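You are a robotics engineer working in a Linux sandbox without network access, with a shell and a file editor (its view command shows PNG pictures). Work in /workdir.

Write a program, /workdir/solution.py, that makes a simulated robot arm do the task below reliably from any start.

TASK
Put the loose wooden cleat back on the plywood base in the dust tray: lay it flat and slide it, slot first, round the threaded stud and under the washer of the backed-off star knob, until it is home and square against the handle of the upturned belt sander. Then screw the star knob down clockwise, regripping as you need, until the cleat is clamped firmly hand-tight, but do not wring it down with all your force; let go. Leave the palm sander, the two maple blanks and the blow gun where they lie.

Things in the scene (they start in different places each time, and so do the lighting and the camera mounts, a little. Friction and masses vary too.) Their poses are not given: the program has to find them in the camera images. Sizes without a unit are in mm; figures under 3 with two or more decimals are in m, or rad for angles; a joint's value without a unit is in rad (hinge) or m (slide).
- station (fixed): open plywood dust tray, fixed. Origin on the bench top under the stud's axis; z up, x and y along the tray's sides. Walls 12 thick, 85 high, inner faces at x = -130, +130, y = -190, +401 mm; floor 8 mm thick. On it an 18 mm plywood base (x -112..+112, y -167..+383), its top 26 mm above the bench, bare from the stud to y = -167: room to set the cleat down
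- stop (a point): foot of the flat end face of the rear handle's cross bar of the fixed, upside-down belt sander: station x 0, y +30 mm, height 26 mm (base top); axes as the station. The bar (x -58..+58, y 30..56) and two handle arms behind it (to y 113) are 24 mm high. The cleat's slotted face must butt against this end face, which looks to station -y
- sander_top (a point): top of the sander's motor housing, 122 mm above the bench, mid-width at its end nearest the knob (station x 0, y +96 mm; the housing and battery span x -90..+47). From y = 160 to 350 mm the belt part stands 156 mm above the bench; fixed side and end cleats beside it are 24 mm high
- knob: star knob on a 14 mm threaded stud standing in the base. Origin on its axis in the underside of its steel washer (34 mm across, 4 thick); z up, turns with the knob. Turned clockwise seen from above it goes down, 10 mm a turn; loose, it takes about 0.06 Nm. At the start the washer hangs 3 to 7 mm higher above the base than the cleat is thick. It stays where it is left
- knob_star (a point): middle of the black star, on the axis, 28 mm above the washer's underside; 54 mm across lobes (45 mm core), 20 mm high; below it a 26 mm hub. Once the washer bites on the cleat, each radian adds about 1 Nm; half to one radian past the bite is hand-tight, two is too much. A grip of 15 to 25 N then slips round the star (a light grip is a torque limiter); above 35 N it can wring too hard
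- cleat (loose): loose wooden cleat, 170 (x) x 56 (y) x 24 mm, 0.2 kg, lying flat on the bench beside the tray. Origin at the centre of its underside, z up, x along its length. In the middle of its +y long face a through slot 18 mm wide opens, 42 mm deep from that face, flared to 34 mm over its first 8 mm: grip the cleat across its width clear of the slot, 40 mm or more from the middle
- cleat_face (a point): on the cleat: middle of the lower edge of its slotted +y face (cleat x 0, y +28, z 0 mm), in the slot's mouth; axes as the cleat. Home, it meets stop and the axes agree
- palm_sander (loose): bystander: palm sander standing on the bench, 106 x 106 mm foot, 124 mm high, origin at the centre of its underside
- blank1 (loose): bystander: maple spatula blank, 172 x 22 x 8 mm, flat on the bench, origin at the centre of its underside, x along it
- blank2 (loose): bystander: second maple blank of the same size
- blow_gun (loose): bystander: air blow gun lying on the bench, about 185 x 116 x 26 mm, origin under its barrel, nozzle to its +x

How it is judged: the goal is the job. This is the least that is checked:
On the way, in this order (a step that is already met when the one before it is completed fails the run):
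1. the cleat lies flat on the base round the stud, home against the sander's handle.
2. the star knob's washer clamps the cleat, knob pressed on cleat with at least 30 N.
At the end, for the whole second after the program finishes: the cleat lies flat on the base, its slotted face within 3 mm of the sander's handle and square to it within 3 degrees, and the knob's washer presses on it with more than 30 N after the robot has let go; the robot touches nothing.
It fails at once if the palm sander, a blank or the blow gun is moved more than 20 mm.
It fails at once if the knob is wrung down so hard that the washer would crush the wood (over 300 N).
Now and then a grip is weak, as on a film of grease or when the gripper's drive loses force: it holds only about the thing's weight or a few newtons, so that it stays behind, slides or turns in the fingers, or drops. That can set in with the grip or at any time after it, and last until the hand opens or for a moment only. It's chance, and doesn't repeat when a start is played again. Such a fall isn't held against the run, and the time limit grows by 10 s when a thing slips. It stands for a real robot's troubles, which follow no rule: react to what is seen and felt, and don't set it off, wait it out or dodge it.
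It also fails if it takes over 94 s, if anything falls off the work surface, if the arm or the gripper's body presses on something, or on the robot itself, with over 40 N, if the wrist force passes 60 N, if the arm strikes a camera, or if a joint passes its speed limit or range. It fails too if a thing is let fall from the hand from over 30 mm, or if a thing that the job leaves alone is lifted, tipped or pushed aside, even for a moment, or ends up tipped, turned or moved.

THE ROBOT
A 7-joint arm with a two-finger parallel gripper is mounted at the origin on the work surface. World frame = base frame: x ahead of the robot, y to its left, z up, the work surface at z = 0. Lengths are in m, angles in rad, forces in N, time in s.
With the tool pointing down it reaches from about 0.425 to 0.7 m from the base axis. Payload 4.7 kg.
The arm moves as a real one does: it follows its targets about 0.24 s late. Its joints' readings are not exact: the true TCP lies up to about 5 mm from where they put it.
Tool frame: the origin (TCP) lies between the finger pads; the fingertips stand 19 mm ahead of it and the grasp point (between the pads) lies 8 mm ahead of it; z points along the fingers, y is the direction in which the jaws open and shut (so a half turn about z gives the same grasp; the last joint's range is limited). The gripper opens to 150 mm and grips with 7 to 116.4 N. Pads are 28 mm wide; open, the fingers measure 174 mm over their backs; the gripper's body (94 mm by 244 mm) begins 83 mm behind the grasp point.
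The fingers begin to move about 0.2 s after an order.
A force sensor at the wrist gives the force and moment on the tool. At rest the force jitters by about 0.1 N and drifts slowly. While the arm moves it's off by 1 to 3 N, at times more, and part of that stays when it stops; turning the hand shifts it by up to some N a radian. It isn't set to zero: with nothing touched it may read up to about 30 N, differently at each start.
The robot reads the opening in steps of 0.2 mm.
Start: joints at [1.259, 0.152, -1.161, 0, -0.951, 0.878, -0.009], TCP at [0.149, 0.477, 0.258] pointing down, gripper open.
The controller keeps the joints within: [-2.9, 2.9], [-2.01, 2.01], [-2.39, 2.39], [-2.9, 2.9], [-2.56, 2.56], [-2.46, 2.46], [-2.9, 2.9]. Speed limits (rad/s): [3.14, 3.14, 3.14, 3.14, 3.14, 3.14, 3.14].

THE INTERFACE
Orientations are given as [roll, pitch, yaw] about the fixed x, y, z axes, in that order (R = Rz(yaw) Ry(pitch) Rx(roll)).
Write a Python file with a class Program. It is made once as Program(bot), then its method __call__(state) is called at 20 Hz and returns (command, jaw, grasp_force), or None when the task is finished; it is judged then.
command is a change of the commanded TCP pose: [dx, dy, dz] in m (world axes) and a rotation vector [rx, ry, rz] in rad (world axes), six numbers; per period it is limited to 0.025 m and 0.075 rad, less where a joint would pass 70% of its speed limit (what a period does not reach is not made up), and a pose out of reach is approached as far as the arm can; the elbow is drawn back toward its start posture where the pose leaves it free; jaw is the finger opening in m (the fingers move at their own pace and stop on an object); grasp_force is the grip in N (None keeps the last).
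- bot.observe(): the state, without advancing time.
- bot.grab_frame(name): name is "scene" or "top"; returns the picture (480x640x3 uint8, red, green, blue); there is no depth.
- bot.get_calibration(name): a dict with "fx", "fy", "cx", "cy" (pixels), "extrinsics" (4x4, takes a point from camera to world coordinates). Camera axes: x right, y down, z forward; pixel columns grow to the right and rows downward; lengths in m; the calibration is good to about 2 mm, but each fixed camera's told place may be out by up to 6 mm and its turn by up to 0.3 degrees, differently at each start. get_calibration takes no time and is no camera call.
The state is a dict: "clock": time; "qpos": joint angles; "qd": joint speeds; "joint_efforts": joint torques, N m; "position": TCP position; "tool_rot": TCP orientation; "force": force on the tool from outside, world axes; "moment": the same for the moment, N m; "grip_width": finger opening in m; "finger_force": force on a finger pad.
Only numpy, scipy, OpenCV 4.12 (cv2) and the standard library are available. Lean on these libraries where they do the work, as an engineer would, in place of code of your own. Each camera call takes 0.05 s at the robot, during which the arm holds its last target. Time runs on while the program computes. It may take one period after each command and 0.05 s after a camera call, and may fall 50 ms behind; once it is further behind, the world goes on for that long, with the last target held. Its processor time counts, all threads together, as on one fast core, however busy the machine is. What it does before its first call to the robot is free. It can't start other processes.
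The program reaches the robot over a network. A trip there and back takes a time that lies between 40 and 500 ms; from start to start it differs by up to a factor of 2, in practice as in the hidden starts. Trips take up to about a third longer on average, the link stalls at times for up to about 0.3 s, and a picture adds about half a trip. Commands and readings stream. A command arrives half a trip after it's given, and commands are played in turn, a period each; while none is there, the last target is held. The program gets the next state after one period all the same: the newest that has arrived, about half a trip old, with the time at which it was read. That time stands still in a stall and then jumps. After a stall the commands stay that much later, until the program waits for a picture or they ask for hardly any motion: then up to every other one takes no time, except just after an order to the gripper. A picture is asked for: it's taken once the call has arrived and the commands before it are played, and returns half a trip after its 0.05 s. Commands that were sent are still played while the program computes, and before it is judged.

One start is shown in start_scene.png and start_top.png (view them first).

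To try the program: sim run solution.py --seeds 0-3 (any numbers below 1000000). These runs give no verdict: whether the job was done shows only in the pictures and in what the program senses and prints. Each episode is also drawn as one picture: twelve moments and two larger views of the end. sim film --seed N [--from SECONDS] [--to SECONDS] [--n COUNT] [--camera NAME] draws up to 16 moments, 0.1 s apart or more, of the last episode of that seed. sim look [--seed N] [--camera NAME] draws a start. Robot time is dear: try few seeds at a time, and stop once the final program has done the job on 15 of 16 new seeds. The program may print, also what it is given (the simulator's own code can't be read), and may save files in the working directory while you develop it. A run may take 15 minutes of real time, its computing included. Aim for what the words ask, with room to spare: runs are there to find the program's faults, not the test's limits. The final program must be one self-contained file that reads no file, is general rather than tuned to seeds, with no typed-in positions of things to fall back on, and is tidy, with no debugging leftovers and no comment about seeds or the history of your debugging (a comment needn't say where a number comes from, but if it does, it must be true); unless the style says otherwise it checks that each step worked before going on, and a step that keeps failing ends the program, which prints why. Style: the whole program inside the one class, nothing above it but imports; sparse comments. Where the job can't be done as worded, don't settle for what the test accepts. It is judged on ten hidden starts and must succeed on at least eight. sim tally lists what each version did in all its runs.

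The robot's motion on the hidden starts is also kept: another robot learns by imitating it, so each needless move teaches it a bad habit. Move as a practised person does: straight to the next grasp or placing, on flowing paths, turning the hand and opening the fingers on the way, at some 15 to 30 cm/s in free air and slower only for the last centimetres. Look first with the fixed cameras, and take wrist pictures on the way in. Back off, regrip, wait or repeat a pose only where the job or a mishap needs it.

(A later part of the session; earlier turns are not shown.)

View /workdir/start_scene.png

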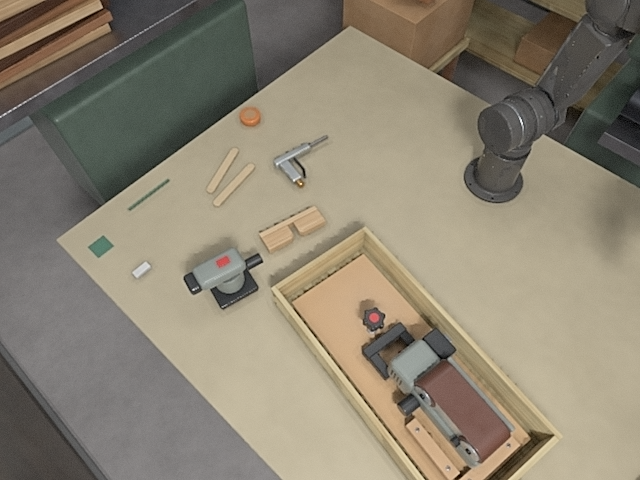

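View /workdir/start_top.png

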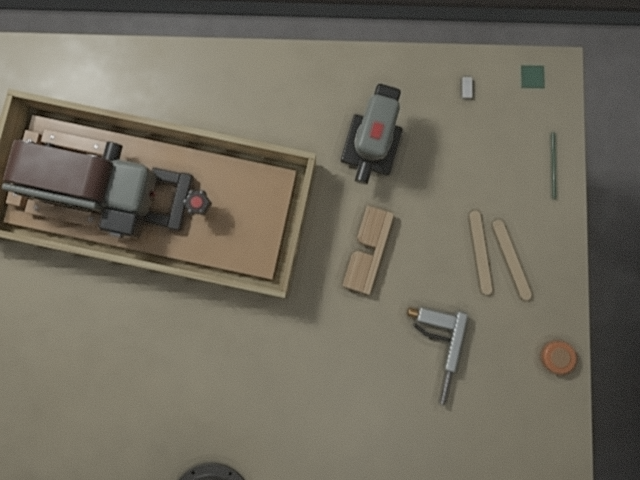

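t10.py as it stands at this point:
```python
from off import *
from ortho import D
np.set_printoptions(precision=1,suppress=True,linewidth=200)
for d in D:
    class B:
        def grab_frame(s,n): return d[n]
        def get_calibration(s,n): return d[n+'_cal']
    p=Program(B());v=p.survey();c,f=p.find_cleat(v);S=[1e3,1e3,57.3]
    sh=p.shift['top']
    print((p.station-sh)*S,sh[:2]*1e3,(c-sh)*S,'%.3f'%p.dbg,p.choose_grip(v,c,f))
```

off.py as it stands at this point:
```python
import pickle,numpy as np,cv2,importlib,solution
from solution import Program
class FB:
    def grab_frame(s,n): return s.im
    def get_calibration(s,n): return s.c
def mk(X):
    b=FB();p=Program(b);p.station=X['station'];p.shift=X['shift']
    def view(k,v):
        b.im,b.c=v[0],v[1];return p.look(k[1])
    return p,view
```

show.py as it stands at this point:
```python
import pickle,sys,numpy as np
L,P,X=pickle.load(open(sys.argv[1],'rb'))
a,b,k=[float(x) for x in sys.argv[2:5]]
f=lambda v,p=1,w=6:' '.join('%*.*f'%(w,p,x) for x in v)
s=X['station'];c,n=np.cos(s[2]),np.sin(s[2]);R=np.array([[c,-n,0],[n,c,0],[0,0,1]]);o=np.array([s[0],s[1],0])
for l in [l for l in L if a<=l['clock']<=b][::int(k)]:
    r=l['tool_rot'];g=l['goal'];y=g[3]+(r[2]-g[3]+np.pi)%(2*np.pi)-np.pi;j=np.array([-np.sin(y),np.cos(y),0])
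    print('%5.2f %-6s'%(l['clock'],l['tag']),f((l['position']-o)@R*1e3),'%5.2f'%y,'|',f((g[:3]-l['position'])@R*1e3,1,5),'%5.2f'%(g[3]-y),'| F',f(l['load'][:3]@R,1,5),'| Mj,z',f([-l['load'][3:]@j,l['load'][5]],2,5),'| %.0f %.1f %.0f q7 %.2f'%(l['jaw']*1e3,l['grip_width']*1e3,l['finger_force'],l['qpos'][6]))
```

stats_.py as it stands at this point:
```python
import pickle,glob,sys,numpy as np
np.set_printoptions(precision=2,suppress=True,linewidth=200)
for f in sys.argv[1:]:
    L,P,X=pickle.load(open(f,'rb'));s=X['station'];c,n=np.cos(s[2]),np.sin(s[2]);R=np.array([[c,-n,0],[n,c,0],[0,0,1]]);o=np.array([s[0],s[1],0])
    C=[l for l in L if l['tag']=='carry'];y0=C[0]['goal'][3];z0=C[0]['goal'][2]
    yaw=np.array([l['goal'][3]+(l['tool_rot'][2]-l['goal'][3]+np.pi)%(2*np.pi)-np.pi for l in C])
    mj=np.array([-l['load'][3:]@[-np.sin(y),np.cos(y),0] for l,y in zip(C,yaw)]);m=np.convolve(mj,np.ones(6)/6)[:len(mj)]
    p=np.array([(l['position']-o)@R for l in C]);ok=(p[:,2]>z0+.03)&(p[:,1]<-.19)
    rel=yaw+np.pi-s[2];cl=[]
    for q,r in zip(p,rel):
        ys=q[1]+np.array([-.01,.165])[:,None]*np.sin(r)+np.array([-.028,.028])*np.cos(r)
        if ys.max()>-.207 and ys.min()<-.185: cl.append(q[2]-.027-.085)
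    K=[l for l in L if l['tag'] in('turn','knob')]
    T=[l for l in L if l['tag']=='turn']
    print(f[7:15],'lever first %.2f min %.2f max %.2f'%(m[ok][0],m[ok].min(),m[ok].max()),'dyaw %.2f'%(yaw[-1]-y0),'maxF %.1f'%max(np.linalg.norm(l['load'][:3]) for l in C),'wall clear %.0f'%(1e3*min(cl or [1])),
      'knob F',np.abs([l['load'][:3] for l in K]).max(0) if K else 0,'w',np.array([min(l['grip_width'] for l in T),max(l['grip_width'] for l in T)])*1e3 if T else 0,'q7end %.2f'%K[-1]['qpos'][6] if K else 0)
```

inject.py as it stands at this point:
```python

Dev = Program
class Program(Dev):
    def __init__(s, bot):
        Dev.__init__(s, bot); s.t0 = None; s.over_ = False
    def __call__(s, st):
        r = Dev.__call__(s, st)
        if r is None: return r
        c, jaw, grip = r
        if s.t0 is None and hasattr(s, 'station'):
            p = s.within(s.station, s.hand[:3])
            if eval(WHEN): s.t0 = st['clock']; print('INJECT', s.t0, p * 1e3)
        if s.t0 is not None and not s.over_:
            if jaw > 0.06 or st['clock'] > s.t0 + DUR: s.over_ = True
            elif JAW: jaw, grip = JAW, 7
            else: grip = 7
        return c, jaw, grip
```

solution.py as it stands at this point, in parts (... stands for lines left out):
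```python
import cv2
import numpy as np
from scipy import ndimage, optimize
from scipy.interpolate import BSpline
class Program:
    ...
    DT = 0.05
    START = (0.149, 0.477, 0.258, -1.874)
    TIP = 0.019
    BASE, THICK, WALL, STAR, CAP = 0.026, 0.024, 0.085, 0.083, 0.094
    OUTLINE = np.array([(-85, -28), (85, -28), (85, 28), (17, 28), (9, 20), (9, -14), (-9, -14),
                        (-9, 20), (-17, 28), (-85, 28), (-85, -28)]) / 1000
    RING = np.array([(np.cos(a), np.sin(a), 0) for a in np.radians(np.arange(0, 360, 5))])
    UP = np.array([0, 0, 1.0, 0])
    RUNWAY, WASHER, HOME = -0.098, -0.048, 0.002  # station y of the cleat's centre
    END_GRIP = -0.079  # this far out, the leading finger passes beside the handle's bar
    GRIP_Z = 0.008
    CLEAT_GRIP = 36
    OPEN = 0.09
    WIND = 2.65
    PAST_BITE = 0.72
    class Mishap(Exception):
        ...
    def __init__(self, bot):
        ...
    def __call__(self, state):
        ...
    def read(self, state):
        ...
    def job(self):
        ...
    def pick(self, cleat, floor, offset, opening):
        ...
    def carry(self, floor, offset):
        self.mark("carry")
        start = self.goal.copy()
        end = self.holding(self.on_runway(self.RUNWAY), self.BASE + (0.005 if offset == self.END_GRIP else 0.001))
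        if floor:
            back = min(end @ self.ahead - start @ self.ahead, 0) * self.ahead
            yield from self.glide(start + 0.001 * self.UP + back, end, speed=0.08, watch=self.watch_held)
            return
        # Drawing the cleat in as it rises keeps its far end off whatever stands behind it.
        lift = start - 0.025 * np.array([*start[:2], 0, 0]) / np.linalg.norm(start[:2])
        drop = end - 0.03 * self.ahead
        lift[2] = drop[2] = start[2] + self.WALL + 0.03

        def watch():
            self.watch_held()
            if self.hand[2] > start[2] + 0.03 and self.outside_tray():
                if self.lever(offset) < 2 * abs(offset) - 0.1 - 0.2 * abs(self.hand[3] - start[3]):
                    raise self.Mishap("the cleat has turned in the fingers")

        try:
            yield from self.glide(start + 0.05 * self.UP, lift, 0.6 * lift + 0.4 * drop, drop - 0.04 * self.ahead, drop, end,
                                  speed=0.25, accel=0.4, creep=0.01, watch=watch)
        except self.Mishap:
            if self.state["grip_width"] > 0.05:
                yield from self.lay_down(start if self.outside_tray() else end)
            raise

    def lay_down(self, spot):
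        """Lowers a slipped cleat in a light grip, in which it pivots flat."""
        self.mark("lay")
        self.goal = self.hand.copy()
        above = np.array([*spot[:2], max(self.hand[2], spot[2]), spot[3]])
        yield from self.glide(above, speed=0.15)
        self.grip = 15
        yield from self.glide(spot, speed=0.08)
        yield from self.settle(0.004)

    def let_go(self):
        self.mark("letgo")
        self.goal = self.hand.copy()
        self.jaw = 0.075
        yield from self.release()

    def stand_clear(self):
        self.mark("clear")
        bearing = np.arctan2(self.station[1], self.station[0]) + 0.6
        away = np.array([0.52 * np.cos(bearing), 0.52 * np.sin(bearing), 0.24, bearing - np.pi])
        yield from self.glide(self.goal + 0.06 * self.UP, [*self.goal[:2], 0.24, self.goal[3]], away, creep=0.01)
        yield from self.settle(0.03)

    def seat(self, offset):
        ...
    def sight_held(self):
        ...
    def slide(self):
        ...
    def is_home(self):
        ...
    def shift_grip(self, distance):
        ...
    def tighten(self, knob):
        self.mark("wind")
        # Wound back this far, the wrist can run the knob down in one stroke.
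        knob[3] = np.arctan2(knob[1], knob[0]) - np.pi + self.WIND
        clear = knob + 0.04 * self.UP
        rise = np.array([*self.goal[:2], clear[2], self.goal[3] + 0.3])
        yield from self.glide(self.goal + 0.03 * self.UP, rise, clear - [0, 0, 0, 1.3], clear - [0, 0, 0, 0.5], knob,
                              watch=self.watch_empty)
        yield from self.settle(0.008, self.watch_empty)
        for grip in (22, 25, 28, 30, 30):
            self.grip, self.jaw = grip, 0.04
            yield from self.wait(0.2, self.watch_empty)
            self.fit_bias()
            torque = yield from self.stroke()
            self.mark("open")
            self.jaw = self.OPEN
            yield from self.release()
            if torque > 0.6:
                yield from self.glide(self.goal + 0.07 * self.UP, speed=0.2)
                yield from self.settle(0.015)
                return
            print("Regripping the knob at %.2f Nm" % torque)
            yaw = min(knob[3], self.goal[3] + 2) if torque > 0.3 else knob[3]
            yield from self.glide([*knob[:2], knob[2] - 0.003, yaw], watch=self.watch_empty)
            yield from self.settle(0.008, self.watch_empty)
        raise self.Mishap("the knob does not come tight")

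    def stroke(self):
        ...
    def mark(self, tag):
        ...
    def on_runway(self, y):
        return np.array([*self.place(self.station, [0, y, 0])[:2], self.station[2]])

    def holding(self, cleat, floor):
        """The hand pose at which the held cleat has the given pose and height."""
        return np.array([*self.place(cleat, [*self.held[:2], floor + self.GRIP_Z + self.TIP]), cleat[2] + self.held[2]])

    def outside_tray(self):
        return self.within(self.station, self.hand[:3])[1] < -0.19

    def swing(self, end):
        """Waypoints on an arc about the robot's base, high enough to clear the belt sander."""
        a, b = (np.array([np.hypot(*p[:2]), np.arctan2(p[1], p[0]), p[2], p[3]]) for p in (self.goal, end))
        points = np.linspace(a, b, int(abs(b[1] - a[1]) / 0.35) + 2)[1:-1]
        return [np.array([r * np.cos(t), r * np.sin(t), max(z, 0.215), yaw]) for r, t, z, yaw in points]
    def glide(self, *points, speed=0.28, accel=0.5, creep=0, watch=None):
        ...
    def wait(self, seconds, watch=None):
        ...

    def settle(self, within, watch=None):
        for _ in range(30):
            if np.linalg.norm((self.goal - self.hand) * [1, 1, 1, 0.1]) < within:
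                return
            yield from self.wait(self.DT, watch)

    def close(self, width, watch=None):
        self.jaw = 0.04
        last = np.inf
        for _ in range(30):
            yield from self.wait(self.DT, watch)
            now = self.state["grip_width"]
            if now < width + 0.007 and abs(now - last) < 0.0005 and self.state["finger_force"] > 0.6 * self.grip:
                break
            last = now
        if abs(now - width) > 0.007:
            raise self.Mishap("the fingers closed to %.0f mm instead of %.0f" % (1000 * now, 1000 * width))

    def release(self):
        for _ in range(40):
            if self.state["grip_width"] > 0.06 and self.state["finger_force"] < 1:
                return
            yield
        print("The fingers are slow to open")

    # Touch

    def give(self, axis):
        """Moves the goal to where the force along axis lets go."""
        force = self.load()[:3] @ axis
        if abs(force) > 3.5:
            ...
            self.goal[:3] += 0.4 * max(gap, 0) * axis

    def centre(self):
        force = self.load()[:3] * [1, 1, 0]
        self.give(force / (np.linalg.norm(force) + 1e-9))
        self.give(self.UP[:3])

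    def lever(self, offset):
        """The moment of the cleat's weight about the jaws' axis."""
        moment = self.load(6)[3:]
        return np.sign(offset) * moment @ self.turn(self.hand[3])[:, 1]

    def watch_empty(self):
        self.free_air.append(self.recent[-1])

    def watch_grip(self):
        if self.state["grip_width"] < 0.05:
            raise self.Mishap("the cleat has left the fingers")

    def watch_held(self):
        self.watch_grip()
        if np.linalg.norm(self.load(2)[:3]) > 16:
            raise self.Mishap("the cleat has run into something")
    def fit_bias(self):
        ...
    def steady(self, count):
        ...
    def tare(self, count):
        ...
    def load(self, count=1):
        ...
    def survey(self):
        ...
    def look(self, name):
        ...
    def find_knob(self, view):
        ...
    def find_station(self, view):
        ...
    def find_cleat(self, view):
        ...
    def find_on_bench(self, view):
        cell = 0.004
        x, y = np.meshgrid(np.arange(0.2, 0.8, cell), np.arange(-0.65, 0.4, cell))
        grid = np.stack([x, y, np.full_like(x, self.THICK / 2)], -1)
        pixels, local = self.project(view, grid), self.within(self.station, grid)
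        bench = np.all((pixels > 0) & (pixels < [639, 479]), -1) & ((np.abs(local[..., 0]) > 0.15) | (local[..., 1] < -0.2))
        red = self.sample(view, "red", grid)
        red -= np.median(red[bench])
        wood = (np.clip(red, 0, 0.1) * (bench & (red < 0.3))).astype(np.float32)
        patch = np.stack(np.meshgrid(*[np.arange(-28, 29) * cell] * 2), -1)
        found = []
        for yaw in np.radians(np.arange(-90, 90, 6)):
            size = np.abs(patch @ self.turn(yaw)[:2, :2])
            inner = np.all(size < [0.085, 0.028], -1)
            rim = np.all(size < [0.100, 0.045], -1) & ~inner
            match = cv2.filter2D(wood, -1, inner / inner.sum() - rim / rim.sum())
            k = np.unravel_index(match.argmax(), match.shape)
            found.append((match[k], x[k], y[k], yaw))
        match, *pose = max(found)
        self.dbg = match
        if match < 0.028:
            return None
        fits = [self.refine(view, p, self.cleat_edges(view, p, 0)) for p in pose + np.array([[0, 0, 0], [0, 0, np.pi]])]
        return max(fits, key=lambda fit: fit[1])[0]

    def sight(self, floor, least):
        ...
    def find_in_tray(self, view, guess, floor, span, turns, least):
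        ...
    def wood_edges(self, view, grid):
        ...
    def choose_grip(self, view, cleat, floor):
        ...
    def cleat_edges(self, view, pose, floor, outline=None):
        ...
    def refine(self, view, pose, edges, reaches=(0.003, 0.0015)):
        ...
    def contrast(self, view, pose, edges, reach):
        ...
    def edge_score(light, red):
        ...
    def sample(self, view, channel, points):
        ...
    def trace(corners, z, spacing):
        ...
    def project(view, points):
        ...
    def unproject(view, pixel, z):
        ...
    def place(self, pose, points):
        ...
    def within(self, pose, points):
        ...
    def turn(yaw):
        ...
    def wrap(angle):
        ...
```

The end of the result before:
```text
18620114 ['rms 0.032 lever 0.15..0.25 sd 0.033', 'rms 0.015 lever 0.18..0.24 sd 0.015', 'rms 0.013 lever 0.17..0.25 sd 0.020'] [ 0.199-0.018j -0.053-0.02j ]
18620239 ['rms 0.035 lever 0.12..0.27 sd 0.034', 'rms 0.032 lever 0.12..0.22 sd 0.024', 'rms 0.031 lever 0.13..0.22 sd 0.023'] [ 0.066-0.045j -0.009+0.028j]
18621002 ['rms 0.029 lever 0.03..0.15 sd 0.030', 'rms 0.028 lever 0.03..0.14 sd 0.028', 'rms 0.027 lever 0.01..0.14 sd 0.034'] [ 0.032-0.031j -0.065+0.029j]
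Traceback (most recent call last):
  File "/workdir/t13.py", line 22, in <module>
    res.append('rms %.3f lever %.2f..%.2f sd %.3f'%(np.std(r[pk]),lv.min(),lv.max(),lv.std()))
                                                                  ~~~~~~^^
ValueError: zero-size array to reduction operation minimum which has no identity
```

```bash
cd /workdir; python3 - <<'E'
s=open('stats_.py').read()
s=s.replace("    print(f[7:15],","    mm=m[ok];print(f[7:15],'drop %.3f'%max([np.median(mm[:i])-mm[i] for i in range(1,len(mm))]or[0]),")
open('stats_.py','w').write(s)
s=open('solution.py').read()
def rep(a,b):
    global s
    assert a in s,a
    s=s.replace(a,b)
rep('''        def watch():
            self.watch_held()
            if self.hand[2] > start[2] + 0.03 and self.outside_tray():
                if self.lever(offset) < 2 * abs(offset) - 0.1 - 0.2 * abs(self.hand[3] - start[3]):
                    raise self.Mishap("the cleat has turned in the fingers")
''','''        levers = []

        def watch():
            self.watch_held()
            if self.hand[2] > start[2] + 0.03 and self.short_of_tray():
                levers.append(np.sign(offset) * self.load(6)[3:] @ self.turn(self.hand[3])[:, 1])
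                if levers[-1] < max(2 * abs(offset) - 0.09, np.median(levers) - 0.11):
                    raise self.Mishap("the cleat's weight has left the wrist: it is turning in the fingers")
                if self.state["finger_force"] < 0.5 * self.grip:
                    raise self.Mishap("the grip has gone weak")
''')
a=s.index('    def lever(');b=s.index('    def watch_empty')
s=s[:a]+s[b:]
rep("            if self.state[\"grip_width\"] > 0.05:\n                yield from self.lay_down(start if self.outside_tray() else end)",
    "            if self.gripping():\n                outside = self.within(self.station, self.hand[:3])[1] < -0.19\n                yield from self.lay_down(start if outside else end)")
rep('''    def outside_tray(self):
        return self.within(self.station, self.hand[:3])[1] < -0.19
''','''    def short_of_tray(self):
        return self.within(self.station, self.hand[:3])[1] < -0.21
''')
rep('''                outside = self.within(self.station, self.hand[:3])[1] < -0.19
                yield from self.lay_down(start if outside else end)''','''                yield from self.lay_down(start if self.short_of_tray() else end)''')
rep("[1] < -0.21","[1] < -0.19")
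a=s.index('    def lay_down(');b=s.index('    def stand_clear')
s=s[:a]+'''    def lay_down(self, spot):
        """Lowers a slipped cleat in a light grip, in which it pivots flat."""
        self.mark("lay")
        self.goal = self.hand.copy()
        height = max(min(self.hand[2], spot[2] + 0.1), spot[2] + 0.02)
        yield from self.glide([*spot[:2], height, spot[3]], speed=0.15, watch=self.watch_grip)
        yield from self.settle(0.02, self.watch_grip)
        self.grip = 18
        yield from self.glide(spot + 0.003 * self.UP, speed=0.07, accel=0.2, watch=self.watch_held)
        yield from self.settle(0.004, self.watch_held)

    def let_go(self):
        self.mark("letgo")
        self.goal = self.hand + (0 if self.gripping() else 0.03) * self.UP
        self.jaw = max(self.jaw, 0.075)
        yield from self.release()

'''+s[b:]
rep('''    def watch_empty(self):
        self.free_air.append(self.recent[-1])

    def watch_grip(self):
        if self.state["grip_width"] < 0.05:
''','''    def gripping(self):
        return self.jaw < 0.05 < self.state["grip_width"]

    def watch_empty(self):
        if np.linalg.norm(self.recent[-1][1:4] - self.recent[-min(5, len(self.recent))][1:4]) > 20:
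            raise self.Mishap("the open hand has run into something")
        self.free_air.append(self.recent[-1])

    def watch_grip(self):
        if not self.gripping():
''')
rep("        yield from self.settle(0.008, self.watch_empty)\n        for grip","        yield from self.settle(0.008, self.watch_empty)\n        for grip")
rep('''        return max(fits, key=lambda fit: fit[1])[0]
''','''        pose, score = max(fits, key=lambda fit: fit[1])
        print("bench %.3f %.3f" % (match, score))
        return pose if score > 0.28 else None
''')
open('solution.py','w').write(s)
E
python3 stats_.py data/r_18[6-9]*.pkl data/r_19045237.pkl| cut -c1-60; python3 t10.py | grep bench | sort -k3 | head -4; python3 - <<'E'
from off import *
L,P,X=pickle.load(open('data/r_19045237.pkl','rb'));p,view=mk(X)
for k in P:
    if k[1]=='top': print(k,p.find_on_bench(view(k,P[k])))
E
```

```text
18620114 drop 0.032 lever first 0.18 min 0.15 max 0.25 dyaw 
18620239 drop 0.015 lever first 0.14 min 0.12 max 0.26 dyaw 
18621002 drop 0.048 lever first 0.09 min 0.04 max 0.14 dyaw 
18659333 drop 0.037 lever first 0.18 min 0.15 max 0.27 dyaw 
18835812 drop 0.049 lever first 0.16 min 0.11 max 0.22 dyaw 
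18839617 drop 0.056 lever first 0.12 min 0.06 max 0.17 dyaw 
18840159 drop 0.033 lever first 0.09 min 0.05 max 0.17 dyaw 
18846703 drop 0.039 lever first 0.18 min 0.15 max 0.28 dyaw 
18871541 drop 0.032 lever first 0.11 min 0.07 max 0.17 dyaw 
18871811 drop 0.043 lever first 0.20 min 0.18 max 0.32 dyaw 
19045237 drop 0.051 lever first 0.09 min 0.07 max 0.40 dyaw 
bench 0.051 0.353
bench 0.043 0.359
bench 0.048 0.407
bench 0.063 0.425
bench 0.063 0.435
('start', 'top') [ 0.50381838 -0.38038422  0.33675871]
bench 0.029 0.134
('clear2', 'top') None
bench 0.029 0.169
('clear3', 'top') None
bench 0.029 0.133
('clear4', 'top') None
('end6', 'top') None
```

```bash
cd /workdir; python3 - <<'E'
s=open('solution.py').read()
def rep(a,b):
    global s
    assert a in s,a
    s=s.replace(a,b)
rep("np.median(levers) - 0.11","np.median(levers) - 0.09")
a=s.index('    def close(');b=s.index('    def release(')
s=s[:a]+'''    def close(self, width, watch=None):
        for _ in range(3):
            self.jaw, last, still = 0.04, np.inf, 0
            for _ in range(30):
                yield from self.wait(self.DT, watch)
                now, firm = self.state["grip_width"], self.state["finger_force"] > 0.6 * self.grip
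                still = still + 1 if now < width + 0.007 and abs(now - last) < 0.0005 else 0
                last = now
                if still >= (1 if firm else 8):
                    break
            if abs(now - width) > 0.007:
                raise self.Mishap("the fingers closed to %.0f mm instead of %.0f" % (1000 * now, 1000 * width))
            if firm:
                return
            print("The grip is weak; gripping again")
            self.jaw = 0.075
            yield from self.release()
        raise self.Mishap("the grip stays weak")

'''+s[b:]
rep('''self.state["grip_width"] > 0.06 and self''','''self.state["grip_width"] > 0.062 and self''')
open('solution.py','w').write(s)
s=open('inject.py').read()
s=s.replace("        r = Dev.__call__(s, st)","        if s.t0 is not None and not s.over_ and st['finger_force'] > 3: st = dict(st, finger_force=s.grip)\n        r = Dev.__call__(s, st)")
s=s.replace("jaw > 0.06 or","jaw > 0.065 or")
open('inject.py','w').write(s)
E
cat > mk.sh <<'E'
(cat solution.py devtail.py; echo "WHEN=\"$2\"; DUR=$3; JAW=$4"; cat inject.py) > inj_$1.py
E
sh mk.sh a "s.tag=='carry' and p[2]>0.11" 99 0
sh mk.sh b "s.tag=='carry' and p[2]>0.09" .3 0.059
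sh mk.sh c "s.tag=='carry' and p[1]>-0.2" .3 0.059
sh mk.sh d "s.tag=='turn'" 99 0
sim run inj_a.py --seeds 14 & sim run inj_b.py --seeds 11 & sim run inj_c.py --seeds 12 &  sim run inj_d.py --seeds 13; wait
```

```text
seed 14: stopped at 16.80 s: the force at the wrist passed 60 N (16.8 s, 1.24 s of it while the program computed)
  peaks (forces smoothed over 0.04 s; joint_speed as a share of its limit): {'wrist_N': 63.21, 'joint_speed': 0.39}
  printed:
    bench 0.062 0.463
    INJECT 7.275 [-223.1 -362.1  115. ]
    Mishap: the cleat has left the fingers
    fresh 0.050
    bench 0.056 0.599
    Mishap: the open hand has run into something
seed 14 drawn, picture: /workdir/pics/film_44_14.png
1 run
seed 13: ran (28.46 s, 0.46 s of it while the program computed)
  peaks (forces smoothed over 0.04 s; joint_speed as a share of its limit): {'wrist_N': 17.57, 'joint_speed': 0.45}
  printed:
    bench 0.053 0.499
    fresh 0.415
    held [-2.2  0.3  1.1]
    short 1.1882161839526548
    fresh 0.291
    gap [0.3 0.6]
    INJECT 15.9417 [ 0.2 -1.  90.9]
    past bite 0.72 peak 0.44 rattle 7.9
    Regripping the knob at 0.44 Nm
    past bite 0.72 peak 1.02 rattle 0.0
    done at 25.1833
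    fresh 0.324
    FINAL [1.  4.1] 0.1
    data/r_19237382.pkl
seed 13 drawn, picture: /workdir/pics/film_42_13.png
1 run
seed 11: ran (33.5 s, 1.52 s of it while the program computed)
  peaks (forces smoothed over 0.04 s; joint_speed as a share of its limit): {'wrist_N': 16.95, 'joint_speed': 0.45}
  printed:
    bench 0.064 0.585
    INJECT 6.9583 [ -82.7 -340.2   92.6]
    Mishap: the cleat has left the fingers
    fresh 0.047
    bench 0.060 0.812
    fresh 0.487
    held [-0.4  4.7 -1.5]
    short 0.002053306134286014
    fresh 0.311
    gap [1.8 1.2]
    past bite 0.72 peak 1.09 rattle 0.0
    done at 30.3167
    fresh 0.422
    FINAL [-0.1  3.9] -0.7
    data/r_19248559.pkl
seed 12: ran (37.15 s, 1.98 s of it while the program computed)
  peaks (forces smoothed over 0.04 s; joint_speed as a share of its limit): {'wrist_N': 48.46, 'joint_speed': 0.45}
  printed:
    bench 0.062 0.546
    INJECT 7.9 [-116.1 -194.1  145. ]
    Mishap: the cleat has left the fingers
    fresh 0.528
    fresh 0.442
    held [0.8 5.1 0.3]
    short 5.207737995852003
    The cleat is not home, 5 mm short by touch
    fresh 0.466
    held [ 1.6 -5.5  1.4]
    short 0.11188200155268485
    fresh 0.328
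    gap [0.3 0.5]
    past bite 0.79 peak 1.14 rattle 0.0
    done at 34.0167
    fresh 0.410
    FINAL [2.1 3.6] -0.1
    data/r_19249903.pkl
seed 11 drawn, picture: /workdir/pics/film_43_11.png
1 run
seed 12 drawn, picture: /workdir/pics/film_41_12.png
1 run
```

```bash
cd /workdir; python3 show.py data/r_19249903.pkl 7.8 9.3 1; python3 show.py data/r_19249903.pkl 15 24.5 3;
```

View /workdir/pics/film_44_14.png

```text
 7.80 carry  -132.4 -208.4  144.9 -3.21 |  53.4  62.6  -3.2  0.18 | F   0.3   1.2  -0.4 | Mj,z  0.13  0.00 | 40 55.8 36 q7 -0.26
 7.84 carry  -125.6 -202.5  145.0 -3.19 |  46.6  67.0 -10.1  0.16 | F   0.4  -0.5  -1.7 | Mj,z  0.13  0.02 | 40 55.8 36 q7 -0.26
 7.90 carry  -116.1 -194.1  145.0 -3.15 |  37.1  66.1 -20.0  0.13 | F   0.5  -0.3  -1.6 | Mj,z  0.12  0.00 | 40 55.8 36 q7 -0.28
 7.96 carry  -106.9 -185.1  145.0 -3.12 |  27.9  63.3 -30.5  0.09 | F  -0.2  -0.1  -0.3 | Mj,z  0.09  0.00 | 40 55.8 36 q7 -0.29
 8.01 carry   -99.5 -176.7  144.9 -3.10 |  20.5  59.9 -40.3  0.07 | F   0.7  -0.9  -1.8 | Mj,z  0.04  0.02 | 40 56.1 36 q7 -0.29
 8.05 carry   -93.4 -169.4  144.7 -3.08 |  14.4  56.7 -49.2  0.05 | F  -1.0   0.0  -1.0 | Mj,z  0.02 -0.03 | 40 56.0 36 q7 -0.29
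 8.10 carry   -86.6 -160.5  143.3 -3.06 |   7.6  51.3 -56.0  0.03 | F   1.1  -2.7  -0.8 | Mj,z -0.26 -0.01 | 40 56.0 36 q7 -0.29
 8.14 carry   -83.3 -152.4  141.6 -3.05 |   4.3  46.2 -61.7  0.02 | F  -1.0  -1.1  -2.2 | Mj,z  0.09  0.01 | 40 56.0 36 q7 -0.29
 8.21 carry   -78.3 -139.9  137.5 -3.03 |  -0.7  36.2 -63.9 -0.00 | F   0.5   2.2   2.5 | Mj,z  0.02 -0.01 | 40 56.7 0 q7 -0.29
 8.24 carry   -75.8 -133.7  133.5 -3.02 |  -3.2  32.0 -65.4 -0.01 | F   2.3   0.8   1.9 | Mj,z -0.02 -0.01 | 40 57.8 0 q7 -0.28
 8.31 carry   -72.8 -121.4  121.9 -3.01 |  -6.2  21.3 -58.1 -0.02 | F   3.4   5.0   1.0 | Mj,z -0.25  0.02 | 40 58.7 0 q7 -0.27
 8.35 carry   -74.0 -117.4  113.6 -3.01 |  -5.0  18.5 -53.2 -0.01 | F   0.5   0.6   0.3 | Mj,z  0.02  0.01 | 40 58.9 0 q7 -0.26
 8.40 carry   -75.9 -114.0  104.0 -3.02 |  -3.1  15.9 -45.6 -0.01 | F  -0.6  -0.6   0.6 | Mj,z  0.06  0.01 | 40 58.9 0 q7 -0.25
 8.45 carry   -77.4 -110.6   95.1 -3.02 |  -1.6  12.6 -37.1 -0.01 | F   0.0   0.8  -0.2 | Mj,z  0.06  0.01 | 40 59.1 0 q7 -0.24
 8.50 sight   -78.1 -107.4   87.1 -3.02 |  -0.9  10.0 -29.1 -0.01 | F  -0.1   0.3   0.1 | Mj,z  0.05  0.02 | 40 58.7 0 q7 -0.23
 8.55 sight   -78.3 -104.6   80.2 -3.02 |  -0.7   7.8 -22.2 -0.01 | F  -0.4   0.6  -0.4 | Mj,z  0.02  0.02 | 40 52.9 0 q7 -0.23
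 8.61 letgo   -78.3 -101.8   73.4 -3.02 |  -0.4   3.0   2.5 -0.00 | F  -0.4   0.9  -1.1 | Mj,z -0.02  0.02 | 75 44.2 0 q7 -0.22
 8.66 letgo   -77.6 -102.3   72.6 -3.03 |  -0.9   1.6  21.2  0.00 | F  -3.2  -0.5  27.0 | Mj,z  0.43 -0.00 | 75 41.5 15 q7 -0.22
 8.70 letgo   -77.4 -102.7   72.4 -3.04 |  -1.0   0.9  31.0  0.01 | F  -5.6   1.8  39.0 | Mj,z  1.35 -0.01 | 75 40.6 19 q7 -0.21
 8.75 letgo   -77.4 -102.8   72.3 -3.04 |  -1.0   1.0  31.1  0.01 | F  -7.7   2.9  48.7 | Mj,z  1.89 -0.09 | 75 40.1 24 q7 -0.20
 8.80 letgo   -77.3 -102.8   72.2 -3.04 |  -1.0   1.0  31.2  0.01 | F  -8.7   0.1  50.2 | Mj,z  2.11 -0.08 | 75 40.1 25 q7 -0.20
 8.85 letgo   -77.3 -102.9   72.3 -3.04 |  -1.0   1.1  31.1  0.02 | F  -6.1   2.3  36.5 | Mj,z  1.43 -0.01 | 75 40.0 18 q7 -0.20
 8.91 letgo   -77.6 -102.5   72.7 -3.03 |  -0.7   0.7  30.7  0.00 | F  -0.5  -1.7   4.5 | Mj,z  0.04  0.02 | 75 40.9 2 q7 -0.21
 8.96 letgo   -78.2  -99.9   74.3 -3.03 |  -0.1  -1.9  29.1  0.01 | F   2.6   7.5  -2.5 | Mj,z -0.32 -0.02 | 75 47.4 0 q7 -0.21
 9.00 letgo   -80.1 -100.3   78.2 -3.03 |   1.8  -1.5  25.2  0.01 | F  -0.6  -2.3  -1.3 | Mj,z  0.11  0.03 | 75 55.2 0 q7 -0.21
 9.05 clear   -81.2  -99.9   84.4 -3.03 |   2.9  -1.8  20.2  0.01 | F   0.2  -2.3   1.9 | Mj,z  0.11  0.04 | 75 65.6 0 q7 -0.21
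 9.10 clear   -81.2  -99.8   89.5 -3.03 |   2.9  -2.0  16.9  0.00 | F  -0.6  -2.8   1.4 | Mj,z  0.12  0.04 | 75 71.8 0 q7 -0.22
 9.14 clear   -80.5  -99.8   92.6 -3.02 |   2.2  -1.9  15.6  0.00 | F   0.2  -1.8   0.4 | Mj,z  0.02  0.03 | 75 73.6 0 q7 -0.22
 9.21 clear   -79.5 -100.0   96.2 -3.02 |   1.2  -1.8  13.7  0.00 | F  -0.1   0.2   1.3 | Mj,z -0.01  0.01 | 75 74.7 0 q7 -0.22
 9.25 clear   -79.2 -100.1   97.8 -3.02 |   0.8  -1.7  13.9  0.00 | F   0.1  -0.1   0.6 | Mj,z -0.02  0.01 | 75 74.9 0 q7 -0.22
 9.30 clear   -79.1 -100.1   99.4 -3.02 |   0.8  -1.7  14.0  0.00 | F   0.1   0.0   0.0 | Mj,z  0.01  0.02 | 75 75.0 0 q7 -0.22
15.02 pick    -78.7   15.0  212.9 -2.86 |  -4.3 -92.4 -22.4 -0.13 | F   0.6  -1.5  -1.7 | Mj,z  0.00 -0.01 | 78 78.0 0 q7 -0.16
15.18 pick    -78.4  -29.5  205.3 -2.92 |  -5.8 -81.6 -37.2 -0.11 | F  -1.4   1.3  -0.4 | Mj,z  0.00 -0.00 | 78 78.0 0 q7 -0.18
15.33 pick    -79.3  -68.5  194.5 -2.98 |  -3.7 -50.1 -67.4 -0.06 | F  -0.1   0.1   1.8 | Mj,z  0.02 -0.00 | 78 78.0 0 q7 -0.21
15.48 pick    -80.9 -105.1  171.9 -3.03 |  -1.4 -16.8 -79.9 -0.01 | F  -0.4   0.2   1.2 | Mj,z  0.02 -0.02 | 78 78.0 0 q7 -0.22
15.62 pick    -80.9 -117.0  141.3 -3.04 |  -1.0  -6.8 -73.8  0.01 | F  -0.2  -2.6   0.1 | Mj,z  0.07  0.01 | 78 78.0 0 q7 -0.23
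15.78 pick    -80.7 -124.5  106.0 -3.05 |  -1.0  -0.4 -51.8  0.01 | F  -0.4   0.6  -1.2 | Mj,z  0.01 -0.01 | 78 78.0 0 q7 -0.24
15.93 pick    -81.1 -126.6   78.8 -3.04 |  -0.6   1.6 -25.8  0.01 | F  -0.2  -0.2  -0.2 | Mj,z  0.03  0.01 | 78 78.0 0 q7 -0.25
16.07 pick    -81.5 -126.1   62.1 -3.04 |  -0.1   1.2  -9.1  0.00 | F  -0.1   0.3  -0.3 | Mj,z  0.02  0.01 | 78 78.0 0 q7 -0.25
16.23 pick    -81.4 -126.2   55.9 -3.04 |  -0.2   1.2  -2.9  0.00 | F   0.0  -0.0   0.8 | Mj,z  0.01  0.01 | 40 78.0 0 q7 -0.25
16.38 pick    -81.3 -125.5   53.8 -3.04 |  -0.3   0.5  -0.8  0.00 | F   0.0   0.1  -0.0 | Mj,z -0.00  0.00 | 40 78.0 0 q7 -0.25
16.52 pick    -81.3 -124.9   53.0 -3.04 |  -0.3  -0.1  -0.0  0.00 | F  -0.3   0.2  -0.3 | Mj,z  0.00  0.00 | 40 66.0 0 q7 -0.25
16.68 carry   -81.3 -124.8   52.9 -3.04 |   0.0   3.3   1.2  0.00 | F  -0.7  -0.3   1.1 | Mj,z  0.08 -0.05 | 40 55.8 36 q7 -0.25
16.82 carry   -81.3 -124.8   52.9 -3.04 |   1.2  14.8   3.3  0.00 | F  -0.7  -0.2   1.9 | Mj,z  0.07 -0.03 | 40 55.8 36 q7 -0.25
16.98 carry   -80.5 -121.2   52.9 -3.03 |   1.4  22.2   5.0  0.01 | F  -1.4  -1.4   4.5 | Mj,z  0.07 -0.05 | 40 55.8 36 q7 -0.25
17.12 sight   -78.8 -112.2   52.9 -3.03 |  -0.2  14.2   5.1  0.00 | F  -0.5  -0.9   2.4 | Mj,z  0.00 -0.07 | 40 55.8 36 q7 -0.23
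17.46 slide   -80.3  -92.4   56.0 -3.02 |   1.7  -1.8   1.8 -0.01 | F  -1.1   4.5  -1.1 | Mj,z  0.16  0.06 | 40 55.8 36 q7 -0.21
17.61 slide   -80.8  -96.1   56.9 -3.02 |   2.4  10.7   0.4  0.00 | F  -0.1  -0.0  -2.4 | Mj,z  0.10  0.04 | 40 55.8 36 q7 -0.21
17.76 slide   -80.5  -98.3   57.2 -3.03 |   2.2  21.9  -0.5  0.01 | F  -1.1  -2.6  -2.2 | Mj,z  0.16  0.03 | 40 55.8 36 q7 -0.20
17.91 slide   -79.5  -88.3   56.8 -3.03 |   1.2  20.9  -0.9  0.01 | F  -0.5  -0.9  -1.7 | Mj,z  0.16  0.05 | 40 55.8 36 q7 -0.19
18.07 slide   -78.5  -78.1   56.3 -3.02 |   0.4  19.7  -1.2  0.00 | F  -0.6   0.2  -1.9 | Mj,z  0.11  0.05 | 40 55.8 36 q7 -0.18
18.22 slide   -78.2  -68.8   55.5 -3.02 |   0.0  19.4  -1.3  0.00 | F   0.3   0.1  -1.1 | Mj,z  0.11  0.04 | 40 55.8 36 q7 -0.16
18.36 slide   -78.1  -60.2   54.8 -3.02 |  -0.1  19.8  -0.8 -0.00 | F   0.0   0.6  -2.0 | Mj,z  0.12  0.04 | 40 55.8 36 q7 -0.15
18.52 slide   -78.0  -50.8   54.0 -3.02 |  -0.1  18.8   0.0 -0.00 | F  -0.0   0.1  -2.3 | Mj,z  0.12  0.03 | 40 55.8 36 q7 -0.13
18.66 slide   -77.9  -42.4   53.7 -3.02 |  -0.3  17.3   0.3 -0.00 | F  -0.1  -0.1  -2.2 | Mj,z  0.11  0.04 | 40 55.8 36 q7 -0.11
18.82 slide   -77.9  -33.6   53.6 -3.02 |  -0.3  14.6   0.4 -0.00 | F  -0.1   0.8  -1.1 | Mj,z  0.10  0.03 | 40 55.8 36 q7 -0.10
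18.96 slide   -78.0  -26.8   53.6 -3.02 |  -0.2  13.8   0.4 -0.00 | F   0.4   0.4  -1.8 | Mj,z  0.10  0.03 | 40 55.8 36 q7 -0.08
19.11 slide   -78.0  -20.4   53.6 -3.02 |  -0.2  13.4   0.4 -0.00 | F  -0.5   0.1  -1.1 | Mj,z  0.08  0.03 | 40 55.8 36 q7 -0.07
19.26 slide   -78.0  -14.3   53.6 -3.02 |  -0.2  13.1   0.4 -0.00 | F  -0.0   0.2  -2.0 | Mj,z  0.09  0.03 | 40 55.8 36 q7 -0.06
19.42 slide   -78.0   -7.9   53.5 -3.02 |  -0.2  11.1   0.5  0.00 | F   0.3   0.0  -1.6 | Mj,z  0.08  0.03 | 40 55.8 36 q7 -0.05
19.57 slide   -78.0   -2.3   53.5 -3.02 |  -0.1   8.7   0.5  0.00 | F  -0.3  -0.2  -1.4 | Mj,z  0.07  0.01 | 40 55.8 36 q7 -0.04
19.72 slide   -78.1    1.6   53.5 -3.02 |  -0.1   7.8   0.5  0.00 | F  -0.0  -2.2  -1.5 | Mj,z  0.10  0.01 | 40 55.8 36 q7 -0.03
19.87 slide   -78.0    1.7   53.7 -3.02 |  -0.1  10.8   0.3  0.00 | F  -0.1  -2.2  -1.2 | Mj,z  0.07 -0.01 | 40 55.8 36 q7 -0.02
20.01 back    -78.1    2.0   53.7 -3.03 |  -0.0  -2.4   0.3  0.00 | F  -0.6 -12.8  -0.8 | Mj,z  0.23 -0.23 | 40 55.8 36 q7 -0.01
20.17 back    -78.2    2.0   53.8 -3.03 |   0.0 -12.6   0.2  0.00 | F  -0.8 -13.3  -0.5 | Mj,z  0.25 -0.25 | 40 55.8 36 q7 -0.01
20.32 back    -78.0    1.6   53.6 -3.02 |  -0.1 -24.2   0.4 -0.00 | F   0.3  -1.4  -1.8 | Mj,z  0.04 -0.01 | 40 55.8 36 q7 -0.03
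20.47 back    -78.2   -4.1   53.6 -3.00 |   0.1 -30.5   0.4 -0.02 | F  -0.3   0.4  -1.2 | Mj,z  0.08  0.04 | 40 55.8 36 q7 -0.06
20.62 back    -78.6  -14.3   53.6 -3.01 |   0.4 -32.4   0.4 -0.02 | F   0.6  -0.7  -2.5 | Mj,z  0.06  0.05 | 40 55.8 36 q7 -0.08
20.76 back    -79.5  -29.7   53.6 -3.02 |   1.4 -28.9   0.4 -0.01 | F  -0.1  -1.0  -1.4 | Mj,z  0.09  0.04 | 40 55.8 36 q7 -0.09
20.91 back    -80.2  -43.5   52.9 -3.02 |   2.1 -27.1   1.1 -0.00 | F  -0.5   1.3  -0.7 | Mj,z -0.04  0.09 | 40 55.8 36 q7 -0.12
21.07 back    -79.2  -56.1   53.0 -3.02 |   1.0 -26.2   1.0  0.00 | F  -0.2   0.9  -0.1 | Mj,z -0.04  0.07 | 40 55.8 36 q7 -0.14
21.21 shift   -78.6  -67.2   53.1 -3.02 |   0.4 -16.7   0.9 -0.00 | F  -0.6   0.5  -0.9 | Mj,z -0.00  0.08 | 40 55.8 36 q7 -0.16
21.37 shift   -78.4  -78.4   53.2 -3.02 |   0.3  -5.5   0.8  0.00 | F  -0.6   0.5  -1.1 | Mj,z  0.01  0.08 | 76 55.8 36 q7 -0.18
21.51 shift   -79.0  -85.6   53.3 -3.03 |   0.8   1.7   0.7  0.01 | F  -0.2  -2.1  -1.5 | Mj,z  0.07  0.04 | 76 55.8 36 q7 -0.19
21.67 shift   -78.2  -84.0   53.5 -3.03 |   0.1   0.1   0.5  0.01 | F  -0.4  -0.6  -0.1 | Mj,z  0.01  0.03 | 76 60.6 0 q7 -0.18
21.81 shift   -77.8  -83.9   53.8 -3.03 |  -6.4  -0.1  -0.8  0.00 | F  -0.3   0.0  -0.2 | Mj,z  0.01  0.03 | 76 75.0 0 q7 -0.19
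21.96 shift   -77.8  -83.8   53.8 -3.02 |  -6.4  -0.1  -0.8  0.00 | F  -0.1   0.4  -0.0 | Mj,z  0.01  0.04 | 76 76.0 0 q7 -0.19
22.11 shift   -78.1  -83.8   53.4 -3.02 |  -6.1  -0.2  -0.4 -0.00 | F   0.2   0.7  -0.5 | Mj,z -0.03  0.03 | 76 76.0 0 q7 -0.19
22.27 shift   -80.6  -83.3   52.8 -3.02 |  -3.5  -0.6   0.2 -0.00 | F  -0.2   0.4  -0.4 | Mj,z  0.01  0.04 | 40 76.0 0 q7 -0.19
22.41 shift   -82.5  -83.0   52.6 -3.02 |  -1.7  -0.9   0.4 -0.00 | F  -0.4   0.3  -0.4 | Mj,z  0.01  0.04 | 40 76.0 0 q7 -0.19
22.56 shift   -83.3  -83.3   52.6 -3.02 |  -0.9  -0.6   0.4  0.00 | F  -0.1   0.4  -0.2 | Mj,z -0.05  0.05 | 40 56.0 36 q7 -0.19
22.89 slide   -83.4  -83.6   52.6 -3.02 |   0.2   6.3   2.6  0.01 | F   0.2   0.1   0.4 | Mj,z -0.02 -0.00 | 40 56.0 36 q7 -0.19
23.05 slide   -83.5  -83.6   52.6 -3.02 |   0.6  15.3   3.8  0.02 | F   0.1  -0.5  -1.0 | Mj,z  0.01 -0.03 | 40 56.0 36 q7 -0.19
23.20 slide   -83.4  -79.9   53.7 -3.02 |   0.7  20.6   1.4  0.02 | F   0.1   0.3  -1.0 | Mj,z  0.07  0.00 | 40 56.0 36 q7 -0.19
23.34 slide   -84.6  -70.9   55.0 -3.01 |   2.0  20.6  -1.0  0.01 | F  -0.9  -0.4  -0.6 | Mj,z  0.28 -0.02 | 40 56.0 36 q7 -0.18
23.50 slide   -84.0  -60.8   54.9 -3.00 |   1.4  19.4  -0.9  0.00 | F  -0.3  -0.2  -2.1 | Mj,z  0.14  0.01 | 40 56.0 36 q7 -0.17
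23.64 slide   -83.5  -52.1   54.1 -3.00 |   0.9  18.4  -0.1  0.00 | F   0.3  -0.9  -2.2 | Mj,z  0.07 -0.03 | 40 56.0 36 q7 -0.16
23.79 slide   -82.8  -43.4   53.8 -3.00 |   0.3  15.9   0.2  0.00 | F  -0.5  -0.3  -1.3 | Mj,z  0.10 -0.01 | 40 56.0 36 q7 -0.14
23.94 slide   -82.4  -35.6   53.6 -3.00 |  -0.1  14.2   0.4 -0.00 | F   0.3   0.2  -0.9 | Mj,z  0.10 -0.02 | 40 56.0 36 q7 -0.13
24.09 slide   -82.4  -29.0   53.6 -3.00 |  -0.2  13.5   0.4 -0.00 | F  -0.4   0.2  -1.1 | Mj,z  0.10 -0.02 | 40 56.0 36 q7 -0.11
24.25 slide   -82.4  -22.4   53.5 -3.00 |  -0.1  13.0   0.5 -0.00 | F  -0.3  -0.1  -1.5 | Mj,z  0.09 -0.02 | 40 56.0 36 q7 -0.10
24.39 slide   -82.5  -17.1   53.5 -3.00 |  -0.1  12.8   0.5 -0.00 | F  -0.5  -0.8  -0.9 | Mj,z  0.10 -0.03 | 40 56.0 36 q7 -0.09
```

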